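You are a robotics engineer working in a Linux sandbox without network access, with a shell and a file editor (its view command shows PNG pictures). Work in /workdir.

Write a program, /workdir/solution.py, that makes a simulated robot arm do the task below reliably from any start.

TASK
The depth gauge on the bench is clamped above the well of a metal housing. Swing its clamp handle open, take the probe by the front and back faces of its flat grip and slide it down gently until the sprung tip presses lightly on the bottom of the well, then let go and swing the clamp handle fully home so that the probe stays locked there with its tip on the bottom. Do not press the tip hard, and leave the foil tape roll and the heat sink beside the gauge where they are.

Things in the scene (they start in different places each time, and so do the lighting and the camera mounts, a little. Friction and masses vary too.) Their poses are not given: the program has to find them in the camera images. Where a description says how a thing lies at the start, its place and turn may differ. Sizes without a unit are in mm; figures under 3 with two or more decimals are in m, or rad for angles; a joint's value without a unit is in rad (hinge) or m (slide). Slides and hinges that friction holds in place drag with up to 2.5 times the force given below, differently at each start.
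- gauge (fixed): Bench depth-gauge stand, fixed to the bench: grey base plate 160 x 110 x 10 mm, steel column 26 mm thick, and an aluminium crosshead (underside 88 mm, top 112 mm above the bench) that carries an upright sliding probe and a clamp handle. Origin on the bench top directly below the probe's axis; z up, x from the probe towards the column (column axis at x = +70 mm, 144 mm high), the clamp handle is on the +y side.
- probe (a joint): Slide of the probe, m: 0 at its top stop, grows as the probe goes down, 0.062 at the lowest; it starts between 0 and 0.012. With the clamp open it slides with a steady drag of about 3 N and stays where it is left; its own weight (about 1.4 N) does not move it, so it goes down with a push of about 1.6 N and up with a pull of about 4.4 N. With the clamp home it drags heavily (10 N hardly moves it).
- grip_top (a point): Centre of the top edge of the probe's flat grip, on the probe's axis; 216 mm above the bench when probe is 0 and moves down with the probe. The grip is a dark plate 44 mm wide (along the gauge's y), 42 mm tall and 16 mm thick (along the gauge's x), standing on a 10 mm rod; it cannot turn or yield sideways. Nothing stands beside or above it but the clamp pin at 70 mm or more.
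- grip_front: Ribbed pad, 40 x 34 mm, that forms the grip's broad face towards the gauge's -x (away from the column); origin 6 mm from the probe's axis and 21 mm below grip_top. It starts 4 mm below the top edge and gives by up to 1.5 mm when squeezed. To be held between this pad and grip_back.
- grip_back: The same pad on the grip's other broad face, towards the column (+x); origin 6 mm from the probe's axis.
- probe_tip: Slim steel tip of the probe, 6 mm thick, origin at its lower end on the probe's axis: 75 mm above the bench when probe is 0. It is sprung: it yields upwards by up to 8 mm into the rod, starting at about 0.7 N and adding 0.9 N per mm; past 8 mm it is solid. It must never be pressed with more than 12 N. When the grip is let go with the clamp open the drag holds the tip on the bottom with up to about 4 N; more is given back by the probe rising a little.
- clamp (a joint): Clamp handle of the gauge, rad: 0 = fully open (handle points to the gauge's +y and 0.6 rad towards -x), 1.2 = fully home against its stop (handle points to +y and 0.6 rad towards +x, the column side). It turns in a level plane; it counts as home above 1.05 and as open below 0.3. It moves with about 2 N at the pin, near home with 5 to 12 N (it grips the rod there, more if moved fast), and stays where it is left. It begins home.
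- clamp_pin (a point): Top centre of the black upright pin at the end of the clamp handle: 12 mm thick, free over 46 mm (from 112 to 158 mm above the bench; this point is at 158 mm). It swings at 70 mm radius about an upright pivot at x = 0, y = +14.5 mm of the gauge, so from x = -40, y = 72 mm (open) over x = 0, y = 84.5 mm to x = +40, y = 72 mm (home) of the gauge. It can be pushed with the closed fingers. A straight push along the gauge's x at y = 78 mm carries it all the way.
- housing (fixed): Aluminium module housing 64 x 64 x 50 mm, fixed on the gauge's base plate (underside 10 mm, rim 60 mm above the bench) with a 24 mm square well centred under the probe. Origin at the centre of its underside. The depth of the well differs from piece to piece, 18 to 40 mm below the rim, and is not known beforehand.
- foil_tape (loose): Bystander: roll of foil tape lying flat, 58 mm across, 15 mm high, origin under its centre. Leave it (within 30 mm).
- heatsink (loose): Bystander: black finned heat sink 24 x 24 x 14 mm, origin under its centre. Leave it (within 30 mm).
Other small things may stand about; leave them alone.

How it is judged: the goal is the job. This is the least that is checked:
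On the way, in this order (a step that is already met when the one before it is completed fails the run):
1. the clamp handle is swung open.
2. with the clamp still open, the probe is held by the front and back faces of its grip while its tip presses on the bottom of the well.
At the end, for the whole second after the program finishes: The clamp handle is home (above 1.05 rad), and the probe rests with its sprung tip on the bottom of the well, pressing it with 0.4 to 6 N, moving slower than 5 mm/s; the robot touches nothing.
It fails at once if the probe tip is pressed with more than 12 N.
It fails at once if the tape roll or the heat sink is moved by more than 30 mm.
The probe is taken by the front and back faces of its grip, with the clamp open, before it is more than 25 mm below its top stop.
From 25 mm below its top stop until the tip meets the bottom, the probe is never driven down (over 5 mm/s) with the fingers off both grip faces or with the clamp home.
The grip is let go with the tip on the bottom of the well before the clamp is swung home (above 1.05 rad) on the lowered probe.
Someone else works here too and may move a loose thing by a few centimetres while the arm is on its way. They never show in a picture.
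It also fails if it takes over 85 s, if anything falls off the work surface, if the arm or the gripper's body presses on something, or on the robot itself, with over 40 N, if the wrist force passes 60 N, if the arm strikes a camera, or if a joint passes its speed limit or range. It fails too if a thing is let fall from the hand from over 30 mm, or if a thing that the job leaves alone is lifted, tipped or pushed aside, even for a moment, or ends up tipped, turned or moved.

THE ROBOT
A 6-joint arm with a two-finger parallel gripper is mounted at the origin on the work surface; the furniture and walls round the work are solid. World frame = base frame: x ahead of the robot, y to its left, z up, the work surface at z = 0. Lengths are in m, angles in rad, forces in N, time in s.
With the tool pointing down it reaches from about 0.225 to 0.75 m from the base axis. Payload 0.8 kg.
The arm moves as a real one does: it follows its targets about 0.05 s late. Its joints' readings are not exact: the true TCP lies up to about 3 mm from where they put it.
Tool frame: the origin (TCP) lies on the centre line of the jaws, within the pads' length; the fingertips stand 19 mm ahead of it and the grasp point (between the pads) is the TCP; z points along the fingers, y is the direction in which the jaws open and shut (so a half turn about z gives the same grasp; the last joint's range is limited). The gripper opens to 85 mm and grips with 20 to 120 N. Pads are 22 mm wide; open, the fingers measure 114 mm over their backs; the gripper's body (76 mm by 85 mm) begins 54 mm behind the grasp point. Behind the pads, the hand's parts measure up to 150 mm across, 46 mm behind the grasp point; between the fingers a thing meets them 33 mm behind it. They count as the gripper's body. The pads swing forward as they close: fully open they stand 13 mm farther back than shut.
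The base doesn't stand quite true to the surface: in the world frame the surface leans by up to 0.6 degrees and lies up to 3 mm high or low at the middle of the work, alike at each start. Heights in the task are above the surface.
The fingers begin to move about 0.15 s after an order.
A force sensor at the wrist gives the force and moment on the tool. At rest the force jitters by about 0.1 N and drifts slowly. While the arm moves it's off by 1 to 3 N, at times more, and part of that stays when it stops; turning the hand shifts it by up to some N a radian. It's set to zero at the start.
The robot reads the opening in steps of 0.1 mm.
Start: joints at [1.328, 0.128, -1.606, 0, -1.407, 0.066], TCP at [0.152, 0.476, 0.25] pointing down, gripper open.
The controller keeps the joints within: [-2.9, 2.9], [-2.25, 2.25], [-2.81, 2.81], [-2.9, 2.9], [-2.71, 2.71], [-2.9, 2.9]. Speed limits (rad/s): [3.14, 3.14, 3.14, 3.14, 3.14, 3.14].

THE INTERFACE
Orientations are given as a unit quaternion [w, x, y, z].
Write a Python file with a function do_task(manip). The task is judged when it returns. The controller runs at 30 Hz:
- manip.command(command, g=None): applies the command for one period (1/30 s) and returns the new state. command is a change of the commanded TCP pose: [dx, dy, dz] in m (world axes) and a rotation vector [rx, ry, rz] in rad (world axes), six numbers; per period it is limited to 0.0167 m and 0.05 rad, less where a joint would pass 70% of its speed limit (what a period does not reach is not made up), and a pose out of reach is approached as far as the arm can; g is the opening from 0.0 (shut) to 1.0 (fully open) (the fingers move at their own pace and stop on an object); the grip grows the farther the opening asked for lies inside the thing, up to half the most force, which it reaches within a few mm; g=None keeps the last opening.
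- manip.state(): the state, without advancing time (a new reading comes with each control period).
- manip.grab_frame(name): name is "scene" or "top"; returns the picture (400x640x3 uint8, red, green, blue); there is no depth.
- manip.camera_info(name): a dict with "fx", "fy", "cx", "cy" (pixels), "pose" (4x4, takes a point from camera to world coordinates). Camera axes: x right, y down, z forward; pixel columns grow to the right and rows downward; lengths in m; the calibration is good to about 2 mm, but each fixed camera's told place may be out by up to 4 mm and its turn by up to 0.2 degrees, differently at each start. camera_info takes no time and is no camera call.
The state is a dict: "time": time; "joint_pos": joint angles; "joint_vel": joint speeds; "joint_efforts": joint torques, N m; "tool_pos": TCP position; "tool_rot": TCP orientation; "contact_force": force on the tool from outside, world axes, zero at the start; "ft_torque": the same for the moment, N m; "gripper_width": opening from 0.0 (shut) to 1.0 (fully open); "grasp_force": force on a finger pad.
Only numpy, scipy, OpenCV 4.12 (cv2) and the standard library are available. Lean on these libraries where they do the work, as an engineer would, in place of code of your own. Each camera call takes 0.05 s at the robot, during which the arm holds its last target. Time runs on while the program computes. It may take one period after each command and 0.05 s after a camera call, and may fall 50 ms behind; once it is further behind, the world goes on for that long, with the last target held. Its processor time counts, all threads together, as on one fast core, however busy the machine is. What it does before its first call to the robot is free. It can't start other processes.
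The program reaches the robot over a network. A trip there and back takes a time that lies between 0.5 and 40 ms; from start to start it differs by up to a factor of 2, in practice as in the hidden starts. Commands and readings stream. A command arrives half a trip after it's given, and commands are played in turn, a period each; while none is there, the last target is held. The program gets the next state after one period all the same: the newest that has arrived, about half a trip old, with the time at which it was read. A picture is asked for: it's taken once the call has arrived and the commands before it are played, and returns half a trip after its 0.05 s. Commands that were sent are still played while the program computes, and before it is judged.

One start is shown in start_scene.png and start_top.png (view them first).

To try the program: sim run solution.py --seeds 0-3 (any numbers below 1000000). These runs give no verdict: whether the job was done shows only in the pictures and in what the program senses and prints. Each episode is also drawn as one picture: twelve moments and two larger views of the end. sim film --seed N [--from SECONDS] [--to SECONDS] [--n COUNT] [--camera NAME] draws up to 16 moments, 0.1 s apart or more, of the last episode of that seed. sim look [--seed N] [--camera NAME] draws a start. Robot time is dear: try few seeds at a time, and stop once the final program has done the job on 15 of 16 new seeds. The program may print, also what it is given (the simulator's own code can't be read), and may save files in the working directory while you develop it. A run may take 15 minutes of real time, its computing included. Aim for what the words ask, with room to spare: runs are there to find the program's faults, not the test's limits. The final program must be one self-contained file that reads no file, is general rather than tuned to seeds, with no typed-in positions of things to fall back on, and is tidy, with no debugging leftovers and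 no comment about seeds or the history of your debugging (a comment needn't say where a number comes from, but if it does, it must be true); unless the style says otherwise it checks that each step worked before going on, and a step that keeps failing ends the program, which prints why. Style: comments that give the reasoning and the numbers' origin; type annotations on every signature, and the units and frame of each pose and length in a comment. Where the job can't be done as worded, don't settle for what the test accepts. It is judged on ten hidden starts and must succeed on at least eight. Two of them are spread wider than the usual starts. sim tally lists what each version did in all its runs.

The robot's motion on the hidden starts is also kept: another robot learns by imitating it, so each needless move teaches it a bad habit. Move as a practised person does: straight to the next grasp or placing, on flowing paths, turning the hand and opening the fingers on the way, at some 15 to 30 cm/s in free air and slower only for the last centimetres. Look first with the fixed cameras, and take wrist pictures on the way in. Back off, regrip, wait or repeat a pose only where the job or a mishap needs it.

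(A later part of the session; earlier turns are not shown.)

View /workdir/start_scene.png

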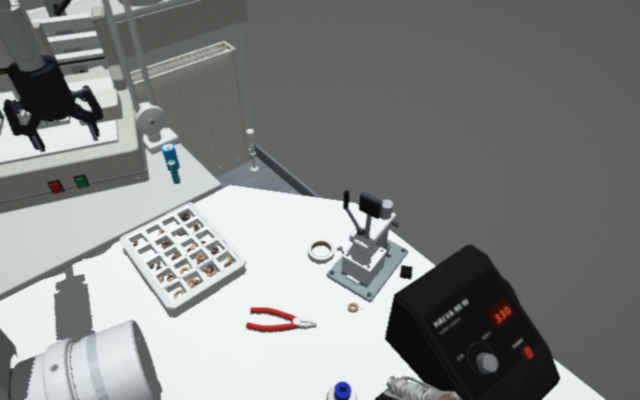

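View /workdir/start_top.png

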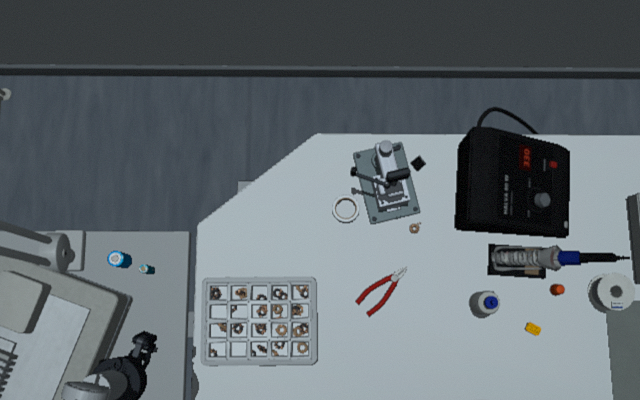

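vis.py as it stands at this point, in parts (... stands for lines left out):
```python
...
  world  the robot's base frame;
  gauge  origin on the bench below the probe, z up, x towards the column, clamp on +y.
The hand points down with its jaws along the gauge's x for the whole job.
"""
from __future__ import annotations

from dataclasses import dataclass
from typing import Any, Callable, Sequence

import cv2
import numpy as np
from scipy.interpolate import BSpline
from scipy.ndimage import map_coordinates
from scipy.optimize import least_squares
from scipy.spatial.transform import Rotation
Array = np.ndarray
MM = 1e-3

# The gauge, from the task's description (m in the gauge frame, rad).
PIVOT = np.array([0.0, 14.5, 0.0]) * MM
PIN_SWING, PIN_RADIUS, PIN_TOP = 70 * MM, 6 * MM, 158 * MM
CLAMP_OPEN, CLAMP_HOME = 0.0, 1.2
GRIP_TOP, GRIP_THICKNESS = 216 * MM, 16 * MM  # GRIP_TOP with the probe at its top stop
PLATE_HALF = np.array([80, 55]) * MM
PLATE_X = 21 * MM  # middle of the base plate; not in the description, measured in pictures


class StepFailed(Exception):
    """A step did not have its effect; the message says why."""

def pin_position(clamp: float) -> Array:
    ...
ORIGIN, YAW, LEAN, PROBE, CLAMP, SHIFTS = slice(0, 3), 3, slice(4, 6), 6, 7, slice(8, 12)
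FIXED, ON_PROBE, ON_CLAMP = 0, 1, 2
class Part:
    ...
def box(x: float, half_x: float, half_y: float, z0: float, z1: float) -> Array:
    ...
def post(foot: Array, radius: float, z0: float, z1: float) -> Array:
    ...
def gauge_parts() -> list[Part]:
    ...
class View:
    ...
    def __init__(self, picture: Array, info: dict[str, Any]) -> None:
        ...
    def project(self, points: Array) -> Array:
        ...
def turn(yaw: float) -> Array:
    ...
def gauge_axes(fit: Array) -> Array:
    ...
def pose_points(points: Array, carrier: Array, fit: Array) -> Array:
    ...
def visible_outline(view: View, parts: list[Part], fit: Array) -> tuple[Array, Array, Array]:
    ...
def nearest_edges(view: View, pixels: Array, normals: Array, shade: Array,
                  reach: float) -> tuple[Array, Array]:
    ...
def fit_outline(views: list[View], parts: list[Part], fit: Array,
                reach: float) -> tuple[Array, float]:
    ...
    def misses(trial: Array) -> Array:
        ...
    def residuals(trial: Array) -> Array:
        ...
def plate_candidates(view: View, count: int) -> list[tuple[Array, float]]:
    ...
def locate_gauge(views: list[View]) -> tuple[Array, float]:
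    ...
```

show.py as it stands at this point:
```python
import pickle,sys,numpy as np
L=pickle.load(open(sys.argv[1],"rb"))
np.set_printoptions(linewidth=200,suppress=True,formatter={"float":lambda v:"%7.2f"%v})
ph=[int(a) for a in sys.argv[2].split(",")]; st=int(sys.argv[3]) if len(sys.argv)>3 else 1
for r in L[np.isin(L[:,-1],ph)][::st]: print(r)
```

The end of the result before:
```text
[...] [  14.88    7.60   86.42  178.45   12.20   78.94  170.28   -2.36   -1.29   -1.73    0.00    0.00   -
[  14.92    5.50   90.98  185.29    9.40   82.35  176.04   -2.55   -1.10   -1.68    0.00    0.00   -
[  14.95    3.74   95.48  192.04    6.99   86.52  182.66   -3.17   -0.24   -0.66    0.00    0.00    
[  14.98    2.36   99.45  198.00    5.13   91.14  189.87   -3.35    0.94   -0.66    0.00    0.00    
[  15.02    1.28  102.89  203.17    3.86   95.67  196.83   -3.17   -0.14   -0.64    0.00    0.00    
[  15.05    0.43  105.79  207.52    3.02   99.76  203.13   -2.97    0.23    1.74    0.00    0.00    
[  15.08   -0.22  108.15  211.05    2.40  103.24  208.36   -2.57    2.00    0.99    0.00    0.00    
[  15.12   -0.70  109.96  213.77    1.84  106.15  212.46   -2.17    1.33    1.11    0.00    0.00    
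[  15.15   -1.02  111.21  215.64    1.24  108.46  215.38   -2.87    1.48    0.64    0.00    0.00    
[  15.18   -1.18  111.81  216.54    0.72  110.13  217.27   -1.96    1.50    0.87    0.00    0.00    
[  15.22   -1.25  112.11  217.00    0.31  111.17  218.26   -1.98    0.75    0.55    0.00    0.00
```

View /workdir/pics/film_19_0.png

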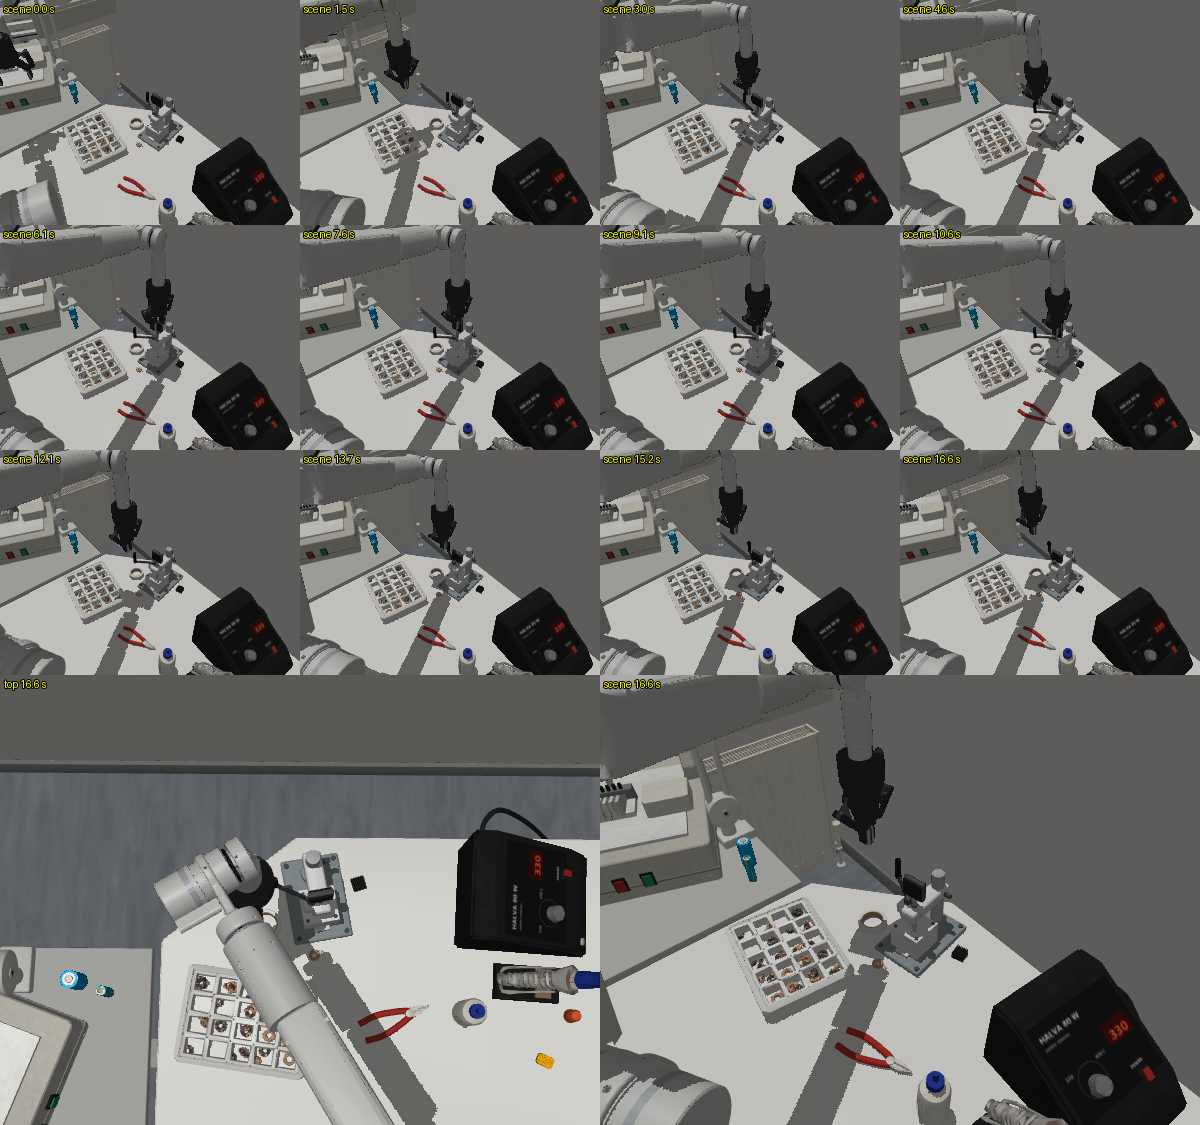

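```bash
cd /workdir; cat > mot.py <<'E'


def find_gauge(manip: Any) -> Array:
    """Look with both fixed cameras and return the gauge's fitted vector."""
    fit, share = locate_gauge([View(manip.grab_frame(name), manip.camera_info(name))
                               for name in ("top", "scene")])
    if share < 0.55:  # true fits measured over 0.8, wrong places and half turns under 0.45
        raise StepFailed(f"no gauge in the pictures (best match {share:.0%})")
    return fit


# ------------------------------------------------------------------------------ moving

PERIOD = 1 / 30  # s
FULL_OPENING = 85 * MM
FINGERTIP = 19 * MM  # ahead of the TCP
FREE_SPEED = 0.28  # m/s
ACCELERATION = 0.9  # m/s2, along and across the path; the arm then strays some 2 mm
BUMP_FORCE = 20.0  # N; in free air the sensor stays within a few N, so this is a collision


def curve(*controls: Array) -> Array:
    """Closely spaced points from the first control point to the last, rounding those between."""
    degree = min(2, len(controls) - 1)
    knots = np.pad(np.linspace(0, 1, len(controls) - degree + 1), degree, mode="edge")
    return BSpline(knots, np.array(controls), degree)(np.linspace(0, 1, 100 * len(controls)))


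def schedule(path: Array, speed: Array | float = FREE_SPEED) -> Array:
    """One target (m) per period along a path (m), from rest to rest.

    speed (m/s) is the limit for the whole path or for each of its points; bends lower it.
    """
    run = np.r_[0, np.cumsum(np.linalg.norm(np.diff(path, axis=0), axis=1))]
    s, ds = np.linspace(0, run[-1] + 1e-9, int(run[-1] / MM) + 3, retstep=True)
    points = np.column_stack([np.interp(s, run, column) for column in path.T])
    bend = np.pad(np.linalg.norm(np.diff(points, 2, axis=0), axis=1), 1) / ds ** 2
    squared = np.minimum(np.interp(s, run, np.broadcast_to(speed, run.shape)) ** 2,
                         ACCELERATION / (bend + 1e-6))
    squared[[0, -1]] = 0
    ramp = 2 * ACCELERATION * s  # v^2 changes by at most this much, forwards and backwards
    squared = np.minimum.accumulate(squared - ramp) + ramp
    squared = np.minimum.accumulate((squared + ramp)[::-1])[::-1] - ramp
    v = np.sqrt(np.maximum(squared, 0))
    times = np.r_[0, np.cumsum(2 * ds / (v[1:] + v[:-1] + 1e-9))]
    ticks = np.arange(PERIOD, times[-1] + PERIOD, PERIOD)
    return np.column_stack([np.interp(ticks, times, column) for column in points.T])


class Hand:
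    """The TCP and the gripper, commanded and read in the gauge frame."""

    def __init__(self, manip: Any) -> None:
        self.manip = manip
        self.state = manip.state()
        self.origin, self.axes = np.zeros(3), np.eye(3)  # the gauge frame in the world, m
        self.start = np.array(self.state["tool_pos"])  # m, world; out of the cameras' way
        self.commanded = self.start  # m, world
        self.spins: list[Array] = []  # rad, world axes; one is played with each period

    def to_gauge(self, point: Array) -> Array:
        """A world point (m) in the gauge frame (m)."""
        return (point - self.origin) @ self.axes

    @property
    def target(self) -> Array:
        """Where the TCP is told to be (m, gauge frame)."""
        return self.to_gauge(self.commanded)

    @property
    def position(self) -> Array:
        """Where the TCP is read to be (m, gauge frame)."""
        return self.to_gauge(np.asarray(self.state["tool_pos"]))

    @property
    def force(self) -> Array:
        """Force on the tool (N, gauge axes), with the sensor's offset of a few N in it."""
        return np.asarray(self.state["contact_force"]) @ self.axes

    @property
    def opening(self) -> float:
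        """Gap between the pads (m)."""
        return self.state["gripper_width"] * FULL_OPENING

    def turn_to_gauge(self, periods: int) -> None:
        """Line the jaws up with the gauge's x, the shorter way round, over the next periods."""
        now = Rotation.from_quat(self.state["tool_rot"], scalar_first=True)
        turns = Rotation.from_matrix(
            [self.axes @ [[0, s, 0], [s, 0, 0], [0, 0, -1]] for s in (1, -1)]) * now.inv()
        whole = turns.as_rotvec()[turns.magnitude().argmin()]
        self.spins = list(np.outer(np.diff(-np.cos(np.linspace(0, np.pi, periods + 1))) / 2, whole))

    def step(self, target: Array, opening: float | None = None,
             force_limit: float = BUMP_FORCE) -> None:
        """Spend a period going to target (m, gauge frame), and order an opening (m)."""
        goal = self.origin + self.axes @ target
        spin = self.spins.pop(0) if self.spins else np.zeros(3)
        self.state = self.manip.command(np.r_[goal - self.commanded, spin],
                                        None if opening is None else opening / FULL_OPENING)
        self.commanded = goal
        if np.linalg.norm(self.force) > force_limit:
            raise StepFailed(f"the hand met {np.linalg.norm(self.force):.0f} N at "
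                             f"{np.round(self.position / MM)} mm in the gauge frame")


# ----------------------------------------------------------------------------- the job

# Pushing the pin with the back of the shut fingers. The fingertips reach 20 mm down the pin,
# and the hand's body then passes over 10 mm beside the grip.
PUSH_HEIGHT = PIN_TOP - 20 * MM + FINGERTIP
FINGER_BACK = 13.3 * MM  # TCP to a shut finger's back, measured between the clamp's stops
PUSH_FORCE_LIMIT = 42.0  # N; above 2.5 times the clamp's 12 N, well below the wrist's 60 N
SIGHT_ERROR = 9 * MM  # allowance for the cameras' and the arm's errors together

# Holding the grip. The fingertips stay 13 mm above the crosshead in the deepest well.
GRASP_DEPTH = 14 * MM  # TCP below the grip's top edge
CLEAR_OPENING = GRIP_THICKNESS + 2 * 9 * MM
GRASP_OPENING = 12 * MM  # measured to grip with about 21 N, thrice the largest drag
SLIDE_SPEED = 0.015  # m/s; the arm runs on for about 1 mm, or 1 N, after it is told to stop
SLIDE_FORCE_LIMIT = 25.0  # N, side load included
TOUCH_FORCE = 2.0  # N on the tip; with the run-on it ends near the middle of 0.4 to 6 N
PRESS_RANGE = (1.5, 4.8)  # N; that range less a margin for the sensor's error
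ATTEMPTS = 3


def pushing_point(clamp: float, direction: int) -> Array:
    """TCP (m, gauge frame) that pushes the pin at this angle (rad) towards direction * x.

    It follows the pin's arc and rolls with the pin as that turns, so nothing rubs.
    """
    return pin_position(clamp) + [-direction * (PIN_RADIUS + FINGER_BACK),
                                  direction * PIN_RADIUS * (clamp - 0.6), PUSH_HEIGHT]


def swing_clamp(hand: Hand, way_in: Array, begin: float, end: float, tolerance: float) -> float:
    """Follow way_in (m, gauge frame), then push the handle from begin to its stop at end (rad).

    The stop must be felt within tolerance (m) of where it should be. Returns how far
    (m) along the gauge's x from there it was.
    """
    direction = 1 if end > begin else -1
    stop_x = pushing_point(end, direction)[0]
    # The arc runs 0.28 rad (14 mm) past the stop, for the tolerance and the arm's give.
    arc = np.array([pushing_point(clamp, direction)
                    for clamp in np.linspace(begin, end + 0.28 * direction, 100)])
    to_go = direction * (stop_x - arc[:, 0])
    # Slow on meeting the pin and before the stop; the handle is also stiffest near home.
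    arc_speed = np.interp(to_go, [tolerance + 2 * MM, 22 * MM, 58 * MM, 70 * MM],
                          [0.025, 0.12, 0.12, 0.05])
    targets = schedule(np.r_[way_in, arc], np.r_[np.full(len(way_in), FREE_SPEED), arc_speed])
    # Only the force along the pin's travel counts; the pivot bears the rest.
    against = -direction * np.array([np.cos(end - 0.6), -np.sin(end - 0.6), 0])
    loads, places = [], []
    for target in targets:
        pushing = abs(target[2] - PUSH_HEIGHT) < 0.1 * MM
        # The fingers shut as soon as they are off to the clamp's side of the grip.
        hand.step(target, 0.0 if target[1] > 20 * MM else None,
                  PUSH_FORCE_LIMIT if pushing else BUMP_FORCE)
        loads.append(hand.force @ against)
        places.append(hand.position[0])
        miss = places[-1] - stop_x
        # At the stop the hand stalls (under half its speed) and the load climbs 3 N per mm.
        if (pushing and abs(miss) < tolerance and loads[-1] - np.median(loads[-12:-4]) > 3.5
                and abs(places[-1] - places[-3]) < 0.8 * MM):
            return miss
    raise StepFailed("the clamp's stop was not felt where it should be")


def open_clamp(hand: Hand) -> None:
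    """Curve in behind the pin and swing it open; the stop then corrects the gauge's x."""
    contact = pushing_point(CLAMP_HOME, -1)
    behind = contact + [SIGHT_ERROR + 8 * MM, 0, 0]
    way_in = curve(hand.target, behind + np.array([5, 75, 25]) * MM, behind, contact)
    hand.turn_to_gauge(int(0.75 * len(schedule(way_in))))
    miss = swing_clamp(hand, way_in, CLAMP_HOME, CLAMP_OPEN, SIGHT_ERROR)
    hand.origin = hand.origin + miss * hand.axes[:, 0]


def take_grip(hand: Hand, probe: float) -> None:
    """Leave the pin, slip the open jaws over the grip from the side, and close them.

    probe (m) is the slide's value as seen.
    """
    start = hand.target
    grasp = np.array([0, 0, GRIP_TOP - probe - GRASP_DEPTH])
    path = curve(start, np.array([0, start[1], start[2] + 5 * MM]),
                 grasp + [0, start[1] - 5 * MM, 0], grasp)
    # The slow end gives the fingers time to open, and to begin closing as the hand arrives.
    for target in schedule(path, np.interp(path[:, 1], [0, 50 * MM], [0.08, 0.18])):
        off_pin, arriving = target[0] > start[0] + 8 * MM, target[1] < 3 * MM
        hand.step(target, GRASP_OPENING if arriving else CLEAR_OPENING if off_pin else None,
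                  BUMP_FORCE if off_pin else PUSH_FORCE_LIMIT)
    for _ in range(30):
        before = hand.opening
        hand.step(grasp, GRASP_OPENING, SLIDE_FORCE_LIMIT)
        if (hand.state["grasp_force"] > 10 and before - hand.opening < 0.3 * MM
                and hand.opening < GRIP_THICKNESS + MM):
            return
    raise StepFailed(f"the grip is not in the jaws (opening {hand.opening / MM:.1f} mm, "
                     f"{hand.state['grasp_force']:.0f} N)")


def lower_probe(hand: Hand, lowest: float) -> None:
    """Slide the held probe down until its tip presses lightly, the TCP no lower than lowest (m).

    The drag and the sensor's offset are unknown but steady at a steady speed, so the tip's
    force is the rise over what was felt 4 to 14 mm higher up.
    """
    start, start_height = hand.target, hand.position[2]
    heights, loads = [], []
    for target in schedule(np.array([start, [start[0], start[1], lowest]]), SLIDE_SPEED):
        hand.step(target, force_limit=SLIDE_FORCE_LIMIT)
        if start_height - hand.position[2] < 1.5 * MM:
            continue  # the arm is still winding up against the drag
        heights.append(hand.position[2])
        loads.append(hand.force[2])
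        above = np.array(heights) - heights[-1]
        earlier = np.array(loads)[(above > 4 * MM) & (above < 14 * MM)]
        if len(earlier) >= 5 and np.mean(loads[-2:]) - np.median(earlier) > TOUCH_FORCE:
            break
    else:
        raise StepFailed("the tip did not meet the bottom of the well")
    # A spring keeps pushing once the arm is still; a passing error of the sensor does not.
    resting = []
    for _ in range(7):
        hand.step(hand.target, force_limit=SLIDE_FORCE_LIMIT)
        resting.append(hand.force[2])
    press = np.mean(resting[-4:]) - np.median(earlier)
    if not PRESS_RANGE[0] < press < PRESS_RANGE[1]:
        raise StepFailed(f"the tip presses with {press:.1f} N")
    print(f"tip on the bottom with {press:.1f} N")


def raise_probe(hand: Hand, highest: float) -> None:
    """Lift the held probe off the bottom for a new try, the TCP no higher than highest (m)."""
    end = hand.target
    end[2] = min(end[2] + 20 * MM, highest)
    for target in schedule(curve(hand.target, end), 2 * SLIDE_SPEED):
        hand.step(target, force_limit=PUSH_FORCE_LIMIT)


def let_go(hand: Hand) -> None:
    """Open the jaws where they are, until both pads are well off the grip."""
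    for _ in range(30):
        hand.step(hand.target, CLEAR_OPENING, PUSH_FORCE_LIMIT)
        if hand.opening > GRIP_THICKNESS + 6 * MM:
            return
    raise StepFailed("the jaws do not open")


def close_clamp(hand: Hand) -> None:
    """Hop over grip and pin, come down on the pin's far side and swing it home."""
    start = hand.target
    contact = pushing_point(CLAMP_OPEN, 1)
    behind = contact - [14 * MM, 0, 0]
    # With the corner rounded, the fingertips clear the grip's top by 10 mm.
    apex = start[2] + GRASP_DEPTH + FINGERTIP + 25 * MM
    way_in = curve(start, np.r_[start[:2], apex], np.r_[behind[:2], apex], behind, contact)
    # The open stop has fixed x by now. 2.5 mm is 0.04 rad; home begins 0.15 rad early.
    swing_clamp(hand, way_in, CLAMP_OPEN, CLAMP_HOME, 2.5 * MM)


def leave_pin(hand: Hand) -> None:
    """Back off the closed clamp's pin and rise clear of the gauge."""
    start = hand.target
    path = curve(start, start + np.array([-18, 0, 0]) * MM, start + np.array([-25, 15, 45]) * MM)
    for target in schedule(path):
        hand.step(target, force_limit=PUSH_FORCE_LIMIT)


def back_away(hand: Hand, to_start: bool) -> None:
    """After a mishap: unload the arm, rise above the gauge, and clear the view if asked."""
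    hand.spins = []
    unloaded = hand.position
    for target in schedule(curve(hand.target, unloaded)):
        hand.step(target, force_limit=np.inf)
    if hand.state["grasp_force"] > 10 and abs(unloaded[1]) < 35 * MM:
        let_go(hand)
    above = np.r_[unloaded[:2], GRIP_TOP + FINGERTIP + 20 * MM]
    path = curve(unloaded, above)
    if to_start:
        path = np.r_[path, curve(above, hand.to_gauge(hand.start))]
    for target in schedule(path):
        hand.step(target, force_limit=PUSH_FORCE_LIMIT)


def persist(name: str, step: Callable[[], None], recover: Callable[[], None]) -> None:
    """Do a step, recovering and trying again if its check fails."""
    for attempt in range(1, ATTEMPTS + 1):
        try:
            return step()
        except StepFailed as failure:
            print(f"{name}, try {attempt}: {failure}")
            recover()
    raise StepFailed(f"{name} failed {ATTEMPTS} times")


def do_task(manip: Any) -> None:
    """Open the clamp, lower the probe onto the bottom of the well and lock it there."""
    hand = Hand(manip)

    def open_and_grip() -> None:
        # One step: the grasp rests on the pictures and on the clamp's stop, so a new try
        # needs both afresh.
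        fit = find_gauge(manip)
        hand.origin, hand.axes = fit[ORIGIN], gauge_axes(fit)
        open_clamp(hand)
        take_grip(hand, float(np.clip(fit[PROBE], 0, 12 * MM)))

    try:
        persist("opening the clamp and taking the grip", open_and_grip,
                lambda: back_away(hand, to_start=True))
        highest = hand.target[2]
        lowest = GRIP_TOP - GRASP_DEPTH - PROBE_TRAVEL - 4 * MM  # 4 mm for the arm's give
        persist("lowering the probe", lambda: lower_probe(hand, lowest),
                lambda: raise_probe(hand, highest))
        let_go(hand)
        persist("closing the clamp", lambda: close_clamp(hand),
                lambda: back_away(hand, to_start=False))
        leave_pin(hand)
        print("done: the probe is clamped with its tip on the bottom")
    except StepFailed as failure:
        print(f"stopped: {failure}")
E
sed -i 's/^from typing import Any, Callable, Sequence/from typing import Any, Callable/; s/^PLATE_HALF = /PROBE_TRAVEL = 62 * MM\nPLATE_HALF = /' vis.py
cat > dev.py <<'E'

# ---- development wrapper
import pickle
_real=do_task; LOG=[]; PH=[0]; INFO={}
_step=Hand.step
def step(self,*a,**k):
    INFO["hand"]=self
    try: _step(self,*a,**k)
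    finally: LOG.append(np.r_[self.state["time"], self.target*1e3, self.position*1e3, self.force, self.opening*1e3, self.state["grasp_force"], PH[0]])
Hand.step=step
def _wrap(n,i):
    f=globals()[n]
    def g(*a,**k):
        PH[0]=i; r=f(*a,**k); INFO[n]=r; return r
    globals()[n]=g
for i,n in enumerate(["find_gauge","open_clamp","take_grip","lower_probe","let_go","close_clamp","leave_pin","back_away","raise_probe"]): _wrap(n,i)
_sw=swing_clamp
def swing_clamp(*a):
    r=_sw(*a); print("miss %.1f"%(r*1e3),end=" "); return r
_lg=locate_gauge
def locate_gauge(v):
    r=_lg(v); print("share %.2f"%r[1],(r[0][:2]*1e3).round(),"yaw %.0f"%np.degrees(r[0][3]),end=" "); return r
def do_task(manip):
    _real(manip)
    L=np.array(LOG); fit=INFO["find_gauge"].copy(); p0=fit[PROBE]
    pics={n:(manip.grab_frame(n),manip.camera_info(n)) for n in ("top","scene")}
    key="%06d"%int(pics["scene"][1]["pose"][0,3]*1e6)
    pickle.dump((L,fit,pics),open(f"/workdir/data/log{key}.pkl","wb"))
    S=L[L[:,-1]==3]; G=L[L[:,-1]==2]; travel=G[-1,6]-S[-1,6]
    fit[PROBE]+=travel*MM; fit[CLAMP]=1.2
    views=[View(*pics[n]) for n in ("top","scene")]
    for r in (3.,2.,2.): fit,sh=fit_outline(views,gauge_parts(),fit,r)
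    print(key,"T %.1f"%L[-1,0],"p0 %.1f hand travel %.1f seen travel %.1f clamp %.2f share %.2f"%(p0*1e3,travel,(fit[PROBE]-p0)*1e3,fit[CLAMP],sh),"grasp x %.1f"%G[-1,4],"drag %.1f"%np.median(S[:,9]),"peaks",[round(float(np.linalg.norm(L[L[:,-1]==k][:,7:10],axis=1).max())) for k in range(1,7)])
E
cat > build.sh <<'E'
cat vis.py mot.py > solution.py; cat solution.py dev.py > exp.py
E
sed -i 's/L=pickle.load(open(sys.argv\[1\],"rb"))/L=pickle.load(open(sys.argv[1],"rb"))[0]/' show.py
sh build.sh; sim run exp.py --seeds 1-3
```

```text
seed 1: ran (12.74 s, 0.13 s of it while the program computed)
  peaks (forces smoothed over 0.04 s; joint_speed as a share of its limit): {'wrist_N': 10.63, 'joint_speed': 0.42}
  printed:
    share 0.94 [508.  81.] yaw 30 miss -2.5 tip on the bottom with 2.8 N
    miss 0.3 done: the probe is clamped with its tip on the bottom
    107059 T 11.3 p0 4.7 hand travel 37.0 seen travel 35.6 clamp 1.21 share 0.77 grasp x -0.0 drag 5.9 peaks [12, 13, 9, 9, 8, 10]
seed 2: ran (13.14 s, 0.27 s of it while the program computed)
  peaks (forces smoothed over 0.04 s; joint_speed as a share of its limit): {'wrist_N': 9.1, 'joint_speed': 0.27}
  printed:
    share 0.86 [486.  88.] yaw 3 miss -2.8 tip on the bottom with 2.6 N
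    miss 0.2 done: the probe is clamped with its tip on the bottom
    087762 T 11.7 p0 6.1 hand travel 39.7 seen travel 40.8 clamp 1.20 share 0.76 grasp x -0.1 drag 3.7 peaks [8, 9, 9, 8, 8, 10]
seed 3: ran (13.29 s, 0.28 s of it while the program computed)
  peaks (forces smoothed over 0.04 s; joint_speed as a share of its limit): {'wrist_N': 11.8, 'joint_speed': 0.31}
  printed:
    share 0.91 [442.  20.] yaw 10 miss -1.9 tip on the bottom with 2.1 N
    miss 0.4 done: the probe is clamped with its tip on the bottom
    096686 T 11.8 p0 6.0 hand travel 43.3 seen travel 42.9 clamp 1.20 share 0.79 grasp x 0.1 drag 2.9 peaks [12, 13, 8, 8, 12, 13]
seed 1 drawn, picture: /workdir/pics/film_22_1.png
seed 2 drawn, picture: /workdir/pics/film_22_2.png
seed 3 drawn, picture: /workdir/pics/film_22_3.png
3 run
```

```bash
cd /workdir; python3 show.py data/log096686.pkl 2; python3 show.py data/log096686.pkl 3 | awk 'NR%3==0||NR>85';python3 show.py data/log096686.pkl 4,5,6
```

```bash
cd /workdir; sim film --seed 3 --from 2 --to 11.8 --n 16 --camera scene
```

```text
[   4.22  -21.23   73.64  157.16  -20.21   74.94  157.80    9.24    7.23   -4.89   -0.00    4.67    2.00]
[   4.25  -19.97   73.63  157.48  -20.21   74.94  157.82    8.16    7.49   -4.99   -0.00    4.25    2.00]
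[   4.28  -17.56   73.61  158.18  -19.96   74.71  157.82    3.21    3.28   -1.77   -0.00    1.91    2.00]
[   4.32  -14.28   73.54  159.37  -19.58   74.10  158.10   -1.29    0.09   -0.77   -0.00    0.00    2.00]
[   4.35  -10.25   73.39  161.37  -18.18   73.33  158.76   -2.27   -0.67   -1.44   -0.00    0.00    2.00]
[   4.38   -6.31   73.10  164.22  -15.02   72.89  160.15   -1.90   -0.42   -1.27    0.00    0.00    2.00]
[   4.42   -3.40   72.72  167.48  -10.85   72.59  162.40   -0.02    0.79   -0.94    0.00    0.00    2.00]
[   4.45   -1.40   72.24  171.20   -6.88   72.21  165.41   -0.28    0.29   -0.24    0.00    0.00    2.00]
[   4.48   -0.27   71.66  175.40   -3.92   71.72  168.96    0.67    0.71   -0.39    1.40    0.00    2.00]
[   4.52   -0.00   71.12  179.11   -2.15   71.14  172.91    0.12    0.64   -0.85    5.91    0.00    2.00]
[   4.55   -0.00   70.12  181.98   -1.27   70.58  176.88    0.16    1.01    0.03   10.75    0.00    2.00]
[   4.58   -0.00   68.07  184.62   -0.98   69.74  180.40   -0.08    0.85    0.52   15.69    0.00    2.00]
[   4.62    0.00   64.69  187.13   -0.84   68.28  183.54   -0.27    1.51   -0.43   20.75    0.00    2.00]
[   4.65    0.00   60.00  189.37   -0.84   65.66  186.30   -0.52    1.80   -0.07   25.69    0.00    2.00]
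[   4.68   -0.00   54.34  191.21   -0.84   61.67  188.76   -0.32    1.02   -0.04   30.64    0.00    2.00]
[   4.72    0.00   48.51  192.56   -0.83   56.55  190.94   -0.19    1.56   -0.30   33.65    0.00    2.00]
[   4.75   -0.00   42.88  193.54   -0.85   50.78  192.61    0.00    0.20   -0.27   33.97    0.00    2.00]
[   4.78    0.00   37.58  194.24   -0.83   44.82  193.86   -0.57   -0.86   -0.03   33.97    0.00    2.00]
[   4.82   -0.00   32.60  194.76   -0.82   39.14  194.64   -0.73    0.60   -0.50   33.97    0.00    2.00]
[   4.85    0.00   27.94  195.14   -0.89   33.79  195.19   -0.59    0.55   -1.87   33.97    0.00    2.00]
[   4.88    0.00   23.57  195.43   -0.91   28.83  195.73   -0.43    0.56   -0.69   33.97    0.00    2.00]
[   4.92    0.00   19.47  195.64   -1.00   24.20  196.09   -0.56   -0.04   -1.14   33.97    0.00    2.00]
[   4.95   -0.00   15.64  195.79   -0.96   19.98  196.45   -1.57    0.29   -0.66   33.97    0.00    2.00]
[   4.98   -0.00   12.05  195.89   -0.88   16.03  196.64   -0.87    0.09   -0.98   33.97    0.00    2.00]
[   5.02   -0.00    8.70  195.96   -0.73   12.39  196.77    0.20   -0.26   -0.81   33.97    0.00    2.00]
[   5.05   -0.00    5.56  196.01   -0.62    9.02  196.81   -0.06   -0.50   -0.78   33.97    0.00    2.00]
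[   5.08    0.00    2.79  196.03   -0.47    5.88  196.87   -0.05   -0.84   -0.24   33.97    0.00    2.00]
[   5.12    0.00    0.95  196.03   -0.44    3.09  196.80    0.07   -0.99   -0.51   33.97    0.00    2.00]
[   5.15   -0.00    0.25  196.03   -0.35    0.90  196.76   -0.35   -0.88   -0.55   33.97    0.00    2.00]
[   5.18   -0.00    0.00  196.03   -0.27   -0.33  196.71   -0.48   -0.67   -0.95   33.97    0.00    2.00]
[   5.22   -0.00    0.00  196.03   -0.25   -0.74  196.65   -0.59   -0.18   -0.91   32.57    0.00    2.00]
[   5.25   -0.00    0.00  196.03   -0.21   -0.58  196.62   -0.40    0.59   -0.84   28.16    0.00    2.00]
[   5.28   -0.00    0.00  196.03   -0.23   -0.49  196.57   -0.33    0.43   -1.16   23.22    0.00    2.00]
[   5.32   -0.00    0.00  196.03   -0.20   -0.40  196.63   -0.45    0.24   -0.50   18.27    0.00    2.00]
[   5.35   -0.00    0.00  196.03    0.01   -0.33  196.67    2.83   -0.94   -1.01   13.54   12.81    2.00]
[   5.38   -0.00    0.00  196.03    0.12   -0.31  196.73    2.55   -2.15   -2.70   12.58   21.91    2.00]
[   5.42   -0.00    0.00  196.03    0.15   -0.32  196.73    1.88   -2.27   -1.14   12.47   23.52    2.00]
[   5.52   -0.00    0.00  195.28    0.18   -0.28  196.73    1.06   -2.10    1.85   12.47   23.80    3.00]
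[   5.62   -0.00    0.00  194.00    0.23   -0.27  196.42   -1.39   -2.87    2.75   12.47   23.92    3.00]
[   5.72    0.00   -0.00  192.50    0.25   -0.26  194.69   -1.52   -3.07    3.37   12.47   23.93    3.00]
[   5.82    0.00   -0.00  191.00    0.23   -0.26  192.74   -0.88   -4.22    2.96   12.47   23.93    3.00]
[   5.92   -0.00   -0.00  189.50    0.20   -0.23  191.05   -1.87   -4.22    2.40   12.47   23.93    3.00]
[   6.02    0.00   -0.00  188.00    0.22   -0.22  189.49   -1.35   -4.57    2.58   12.47   23.93    3.00]
[   6.12   -0.00    0.00  186.50    0.21   -0.21  187.92   -1.24   -4.92    2.94   12.47   23.93    3.00]
[   6.22    0.00   -0.00  185.00    0.21   -0.22  186.42   -1.77   -5.00    3.12   12.47   23.93    3.00]
[   6.32   -0.00    0.00  183.50    0.19   -0.22  184.91   -1.27   -4.90    2.94   12.47   23.93    3.00]
[   6.42    0.00    0.00  182.00    0.17   -0.20  183.39   -1.18   -4.89    2.78   12.47   23.93    3.00]
[   6.52    0.00   -0.00  180.50    0.18   -0.21  181.91   -1.72   -5.02    2.98   12.47   23.93    3.00]
[   6.62   -0.00    0.00  179.00    0.19   -0.21  180.43   -1.05   -4.67    3.49   12.47   23.93    3.00]
[   6.72    0.00   -0.00  177.50    0.16   -0.22  178.89   -1.45   -4.71    3.01   12.47   23.93    3.00]
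[   6.82   -0.00    0.00  176.00    0.18   -0.22  177.40   -1.64   -5.15    3.00   12.47   23.93    3.00]
[   6.92    0.00   -0.00  174.50    0.17   -0.19  175.90   -1.27   -5.04    2.76   12.47   23.93    3.00]
[   7.02   -0.00    0.00  173.00    0.14   -0.20  174.38   -1.52   -5.32    3.14   12.47   23.93    3.00]
[   7.12    0.00   -0.00  171.50    0.14   -0.20  172.88   -1.29   -5.23    2.60   12.47   23.92    3.00]
[   7.22    0.00   -0.00  170.00    0.13   -0.19  171.38   -1.14   -5.22    2.45   12.47   23.92    3.00]
[   7.32   -0.00    0.00  168.50    0.17   -0.21  169.90   -1.82   -5.00    2.57   12.47   23.92    3.00]
[   7.42    0.00   -0.00  167.00    0.17   -0.19  168.37   -1.69   -4.83    2.55   12.47   23.92    3.00]
[   7.52   -0.00    0.00  165.50    0.15   -0.18  166.88   -1.28   -5.07    2.21   12.47   23.92    3.00]
[   7.62    0.00   -0.00  164.00    0.12   -0.19  165.36   -1.49   -5.12    2.80   12.47   23.92    3.00]
[   7.72   -0.00    0.00  162.50    0.15   -0.20  163.87   -1.59   -5.19    2.93   12.47   23.92    3.00]
[   7.82    0.00   -0.00  161.00    0.13   -0.18  162.36   -1.56   -5.18    2.99   12.47   23.92    3.00]
[   7.92    0.00   -0.00  159.50    0.15   -0.17  160.87   -1.68   -5.16    2.89   12.47   23.92    3.00]
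[   8.02   -0.00    0.00  158.00    0.12   -0.20  159.36   -1.77   -5.01    3.17   12.47   23.91    3.00]
[   8.12    0.00   -0.00  156.50    0.10   -0.19  157.83   -1.68   -5.44    3.07   12.47   23.91    3.00]
[   8.22   -0.00    0.00  155.00    0.09   -0.20  156.34   -1.89   -5.05    2.45   12.47   23.91    3.00]
[   8.28    0.00   -0.00  154.00    0.11   -0.17  155.33   -1.72   -4.70    3.67   12.47   24.00    3.00]
[   8.32    0.00   -0.00  153.50    0.09   -0.18  154.91   -2.12   -5.26    4.19   12.47   24.06    3.00]
[   8.35   -0.00    0.00  153.00    0.13   -0.19  154.52   -2.02   -5.09    4.60   12.47   24.10    3.00]
[   8.38   -0.00    0.00  152.50    0.10   -0.17  154.08   -2.60   -5.16    5.32   12.47   24.15    3.00]
[   8.42   -0.00    0.00  152.50    0.12   -0.19  153.68   -2.57   -5.25    4.81   12.47   24.18    3.00]
[   8.45   -0.00    0.00  152.50    0.12   -0.21  153.42   -2.52   -4.96    5.07   12.47   24.19    3.00]
[   8.48   -0.00    0.00  152.50    0.09   -0.17  153.38   -2.54   -4.88    5.04   12.47   24.17    3.00]
[   8.52   -0.00    0.00  152.50    0.13   -0.17  153.41   -2.53   -4.85    5.12   12.47   24.17    3.00]
[   8.55   -0.00    0.00  152.50    0.13   -0.20  153.39   -2.67   -5.09    4.96   12.47   24.17    3.00]
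[   8.58   -0.00    0.00  152.50    0.11   -0.20  153.40   -2.63   -4.87    5.06   12.47   24.17    3.00]
[   8.62   -0.00    0.00  152.50    0.11   -0.17  153.39   -2.76   -4.66    4.90   12.47   24.17    3.00]
[   8.65   -0.00    0.00  152.50    0.11   -0.18  153.38   -2.62   -4.94    5.14   12.47   24.17    4.00]
[   8.68   -0.00    0.00  152.50    0.13   -0.16  153.43   -2.64   -4.65    5.01   12.47   24.17    4.00]
[   8.72   -0.00    0.00  152.50    0.11   -0.21  153.39   -2.82   -4.73    5.01   12.47   24.17    4.00]
[   8.75   -0.00    0.00  152.50    0.11   -0.17  153.39   -2.51   -4.97    5.02   12.47   24.17    4.00]
[   8.78   -0.00    0.00  152.50    0.15   -0.18  153.38   -1.98   -4.70    2.68   13.97   11.78    4.00]
[   8.82   -0.00    0.00  152.50    0.27    0.12  153.19   -0.44    0.22   -0.78   18.38    0.00    4.00]
[   8.85   -0.00    0.00  152.50    0.43    0.78  152.89   -0.59    0.47   -0.78   23.33    0.00    4.00]
[   8.88   -0.00    0.00  153.21    0.40    1.23  152.71   -0.87    0.05   -0.97   28.27    0.00    5.00]
[   8.92   -0.01    0.01  154.50    0.40    1.36  152.77   -0.18    0.01   -0.53   32.89    0.00    5.00]
[   8.95   -0.06    0.06  157.02   -0.04    1.47  153.05   -0.04    0.06   -1.26   33.86    0.00    5.00]
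[   8.98   -0.19    0.18  160.50   -0.71    1.52  154.35    0.58   -0.81   -1.87   33.97    0.00    5.00]
[   9.02   -0.48    0.45  164.98   -1.32    1.65  157.10   -0.12    0.02   -2.13   33.97    0.00    5.00]
[   9.05   -1.04    0.98  170.42   -1.75    1.73  161.16   -0.13    0.73   -2.38   33.97    0.00    5.00]
[   9.08   -2.05    1.94  176.77   -2.01    2.02  166.59    0.51    0.72   -1.70   33.97    0.00    5.00]
[   9.12   -3.75    3.53  183.74   -2.56    2.69  172.87    1.03   -0.96   -1.50   33.97    0.00    5.00]
[   9.15   -5.97    5.63  189.97   -3.61    3.88  179.89    0.79   -0.94   -0.76   33.97    0.00    5.00]
[   9.18   -8.64    8.15  195.24   -5.27    5.68  186.92    0.64   -0.67    0.23   33.97    0.00    5.00]
[   9.22  -11.75   11.08  199.68   -7.42    7.99  193.29   -0.01    0.05    0.76   33.97    0.00    5.00]
[   9.25  -15.34   14.47  203.36   -9.90   10.75  198.82   -0.22   -0.26    0.77   33.97    0.00    5.00]
[   9.28  -19.46   18.35  206.31  -12.81   13.99  203.43   -0.11   -0.21    0.66   33.97    0.00    5.00]
[   9.32  -24.19   22.81  208.52  -16.43   17.71  206.97   -0.50   -1.48    0.24   33.97    0.00    5.00]
[   9.35  -29.60   27.91  209.94  -20.79   21.94  209.58   -0.25   -0.53    0.46   33.97    0.00    5.00]
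[   9.38  -35.69   33.66  210.50  -25.98   26.80  211.22   -0.68   -0.68    0.13   33.97    0.00    5.00]
[   9.42  -42.39   39.97  210.31  -31.84   32.32  212.03   -1.02    0.12    0.73   33.97    0.00    5.00]
[   9.45  -49.02   46.22  209.52  -38.32   38.41  212.07   -1.09   -0.90    0.87   32.57    0.00    5.00]
[   9.48  -54.92   51.79  208.11  -45.17   44.71  211.40   -0.67   -0.73    0.95   28.16    0.00    5.00]
[   9.52  -59.97   56.55  206.10  -51.88   50.70  210.09   -0.98    0.05    0.58   23.22    0.00    5.00]
[   9.55  -64.09   60.44  203.53  -57.93   55.95  208.37   -1.64    0.13    0.46   18.27    0.00    5.00]
[   9.58  -67.29   63.45  200.54  -62.78   60.39  206.08   -2.13    0.73    0.95   13.33    0.00    5.00]
[   9.62  -69.67   65.70  197.16  -66.43   63.90  203.32   -1.68    0.65    0.35    8.28    0.00    5.00]
[   9.65  -71.37   67.30  193.37  -69.03   66.58  200.10   -1.58    0.53   -0.09    3.33    0.00    5.00]
[   9.68  -72.42   68.29  189.08  -70.88   68.48  196.47   -1.25    0.30    0.61    0.32    0.00    5.00]
[   9.72  -72.82   68.67  184.15  -72.03   69.68  192.32   -0.97    0.27   -0.17    0.00    0.00    5.00]
[   9.75  -72.66   68.67  178.33  -72.48   70.27  187.77   -0.37    0.53    0.58    0.00    0.00    5.00]
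[   9.78  -71.94   68.67  172.01  -72.33   70.38  182.55   -1.24    0.51    0.34    0.00    0.00    5.00]
[   9.82  -70.60   68.67  166.69  -71.69   70.47  176.58   -0.48    0.28   -0.14    0.00    0.00    5.00]
[   9.85  -68.72   68.67  162.63  -70.69   70.44  170.60   -0.76   -0.66   -0.73    0.00    0.00    5.00]
[   9.88  -66.42   68.67  159.82  -69.39   70.40  165.35   -0.35   -0.45   -1.01    0.00    0.00    5.00]
[   9.92  -63.73   68.67  158.02  -67.71   70.28  161.33   -0.43    0.22   -0.75    0.00    0.00    5.00]
[   9.95  -60.89   68.67  157.17  -65.73   70.17  158.47   -0.59   -0.12   -1.01    0.00    0.00    5.00]
[   9.98  -58.89   68.78  157.01  -63.25   70.04  156.89   -0.49   -0.62   -2.23    0.00    0.00    5.00]
[  10.02  -57.59   69.63  157.00  -60.63   70.01  156.41   -0.04    0.27   -1.49    0.00    0.00    5.00]
[  10.05  -56.25   70.62  157.00  -58.58   70.27  156.61   -5.87   -0.18    0.09   -0.00    2.72    5.00]
[  10.08  -54.89   71.58  157.00  -57.57   70.96  156.73   -6.37    2.06   -1.60   -0.00    3.10    5.00]
[  10.12  -53.50   72.51  157.00  -56.70   71.69  156.73   -5.92    0.95   -2.05   -0.00    2.60    5.00]
[  10.15  -52.10   73.41  157.00  -55.60   72.53  156.75   -5.60    0.18   -2.51   -0.00    2.40    5.00]
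[  10.18  -50.68   74.28  157.00  -54.26   73.39  156.82   -5.59    0.66   -3.25   -0.00    2.48    5.00]
[  10.22  -49.20   75.14  157.00  -52.84   74.26  156.83   -5.83    0.84   -3.49   -0.00    2.57    5.00]
[  10.25  -47.51   76.07  157.00  -51.47   75.16  156.81   -5.89    0.64   -3.50   -0.00    2.59    5.00]
[  10.28  -45.47   77.12  157.00  -49.93   76.08  156.80   -6.14    0.54   -2.83   -0.00    2.60    5.00]
[  10.32  -42.99   78.29  157.00  -48.11   77.08  156.81   -6.61    1.05   -3.41   -0.00    2.65    5.00]
[  10.35  -39.99   79.57  157.00  -45.90   78.22  156.82   -6.80    1.90   -3.75   -0.00    2.71    5.00]
[  10.38  -36.38   80.90  157.00  -43.23   79.47  156.80   -6.69    3.08   -3.87   -0.00    2.78    5.00]
[  10.42  -32.56   82.09  157.00  -39.95   80.84  156.82   -7.50    2.46   -4.33   -0.00    2.72    5.00]
[  10.45  -28.68   83.06  157.00  -36.18   82.19  156.81   -6.99    3.10   -4.08   -0.00    2.66    5.00]
[  10.48  -24.75   83.82  157.00  -32.14   83.45  156.79   -6.47    3.67   -4.19   -0.00    2.58    5.00]
[  10.52  -20.79   84.35  157.00  -28.03   84.42  156.81   -5.89    4.04   -3.80   -0.00    2.48    5.00]
[  10.55  -16.80   84.67  157.00  -23.94   85.15  156.76   -5.41    3.69   -3.41   -0.00    2.33    5.00]
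[  10.58  -12.81   84.75  157.00  -19.82   85.74  156.76   -4.44    2.34   -4.50   -0.00    2.17    5.00]
[  10.62   -8.81   84.61  157.00  -15.77   86.04  156.77   -5.06    0.17   -4.95   -0.00    2.09    5.00]
[  10.65   -4.83   84.23  157.00  -11.78   86.05  156.70   -5.68    1.63   -5.27   -0.00    2.08    5.00]
[  10.68   -0.90   83.63  157.00   -7.76   85.85  156.69   -5.13    1.44   -4.67   -0.00    2.06    5.00]
[  10.72    2.54   82.91  157.00   -3.75   85.39  156.66   -3.78    1.69   -4.83   -0.00    2.02    5.00]
[  10.75    5.40   82.16  157.00    0.03   84.76  156.68   -3.57    2.06   -4.93   -0.00    1.98    5.00]
[  10.78    7.77   81.44  157.00    3.39   84.00  156.69   -4.41    2.38   -4.31   -0.00    1.92    5.00]
[  10.82    9.74   80.76  157.00    6.22   83.15  156.75   -3.98    2.60   -3.06   -0.00    1.88    5.00]
[  10.85   11.39   80.14  157.00    8.58   82.29  156.91   -3.30    2.47   -3.57   -0.00    1.86    5.00]
[  10.88   12.78   79.57  157.00   10.48   81.48  157.01   -3.94    2.17   -3.57   -0.00    1.83    5.00]
[  10.92   13.92   79.08  157.00   12.07   80.75  157.19   -4.30    1.68   -3.08   -0.00    1.81    5.00]
[  10.95   14.89   78.64  157.00   13.34   80.10  157.32   -3.89    2.38   -3.67   -0.00    1.80    5.00]
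[  10.98   15.73   78.25  157.00   14.40   79.52  157.45   -3.77    1.85   -3.43   -0.00    1.79    5.00]
[  11.02   16.50   77.87  157.00   15.33   79.03  157.51   -3.78    1.88   -3.17   -0.00    1.78    5.00]
[  11.05   17.25   77.50  157.00   16.13   78.58  157.60   -4.21    2.06   -3.04   -0.00    1.79    5.00]
[  11.08   17.98   77.11  157.00   16.88   78.12  157.66   -3.80    2.37   -3.77   -0.00    1.79    5.00]
[  11.12   18.72   76.72  157.00   17.69   77.73  157.69   -3.74    2.13   -3.51   -0.00    1.80    5.00]
[  11.15   19.45   76.31  157.00   18.41   77.31  157.69   -4.00    1.56   -3.47   -0.00    1.81    5.00]
[  11.18   20.17   75.90  157.00   19.23   76.86  157.71   -3.74    2.55   -3.34   -0.00    1.82    5.00]
[  11.22   20.89   75.48  157.00   20.01   76.45  157.72   -4.34    1.76   -3.13   -0.00    1.82    5.00]
[  11.25   21.60   75.05  157.00   20.51   76.14  157.60   -9.01    5.64   -2.41   -0.00    4.12    5.00]
[  11.28   22.31   74.61  157.00   20.63   76.11  157.50   -9.90    6.92   -0.00   -0.00    4.57    5.00]
[  11.32   21.61   74.62  157.02   20.74   76.09  157.44  -11.52    6.97    0.95   -0.00    5.47    6.00]
[  11.35   20.31   74.66  157.15   20.70   76.09  157.49  -10.03    7.16    0.78   -0.00    4.78    6.00]
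[  11.38   17.89   74.86  157.74   20.34   76.03  157.67   -4.85    5.45   -1.68   -0.00    2.44    6.00]
[  11.42   14.81   75.36  159.26   19.88   75.37  158.30    0.50   -0.07   -1.05   -0.00    0.00    6.00]
[  11.45   11.57   76.26  161.96   18.54   74.75  159.70   -0.21   -0.23   -1.24   -0.00    0.00    6.00]
[  11.48    8.44   77.59  165.95   15.81   74.95  161.94   -0.88   -0.16   -2.13    0.00    0.00    6.00]
[  11.52    5.55   79.35  171.21   12.23   75.80  165.35   -0.36   -0.10   -1.87    0.00    0.00    6.00]
[  11.55    2.99   81.47  177.59    8.55   77.22  170.00   -0.88   -0.34   -1.26    0.00    0.00    6.00]
[  11.58    1.10   83.52  183.74    5.46   79.06  175.94   -0.85    0.24   -0.01    0.00    0.00    6.00]
[  11.62   -0.24   85.29  189.06    2.94   81.10  182.28   -0.61    0.09   -0.59    0.00    0.00    6.00]
[  11.65   -1.19   86.77  193.49    1.38   83.13  188.53   -0.34   -0.58   -0.35    0.00    0.00    6.00]
[  11.68   -1.85   87.94  197.00    0.60   84.87  194.04   -0.72    0.46    0.09    0.00    0.00    6.00]
[  11.72   -2.30   88.80  199.57    0.25   86.37  198.46   -0.83    1.02    0.31    0.00    0.00    6.00]
[  11.75   -2.56   89.33  201.17   -0.03   87.50  201.64   -0.02    0.33   -0.03    0.00    0.00    6.00]
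[  11.78   -2.66   89.55  201.83   -0.35   88.32  203.53   -1.17    0.22    0.25    0.00    0.00    6.00]
[  11.82   -2.69   89.61  202.00   -0.64   88.86  204.26   -0.75    0.15   -0.38    0.00    0.00    6.00]
```

```text
picture: /workdir/pics/part_0_3.png
```

View /workdir/pics/part_0_3.png

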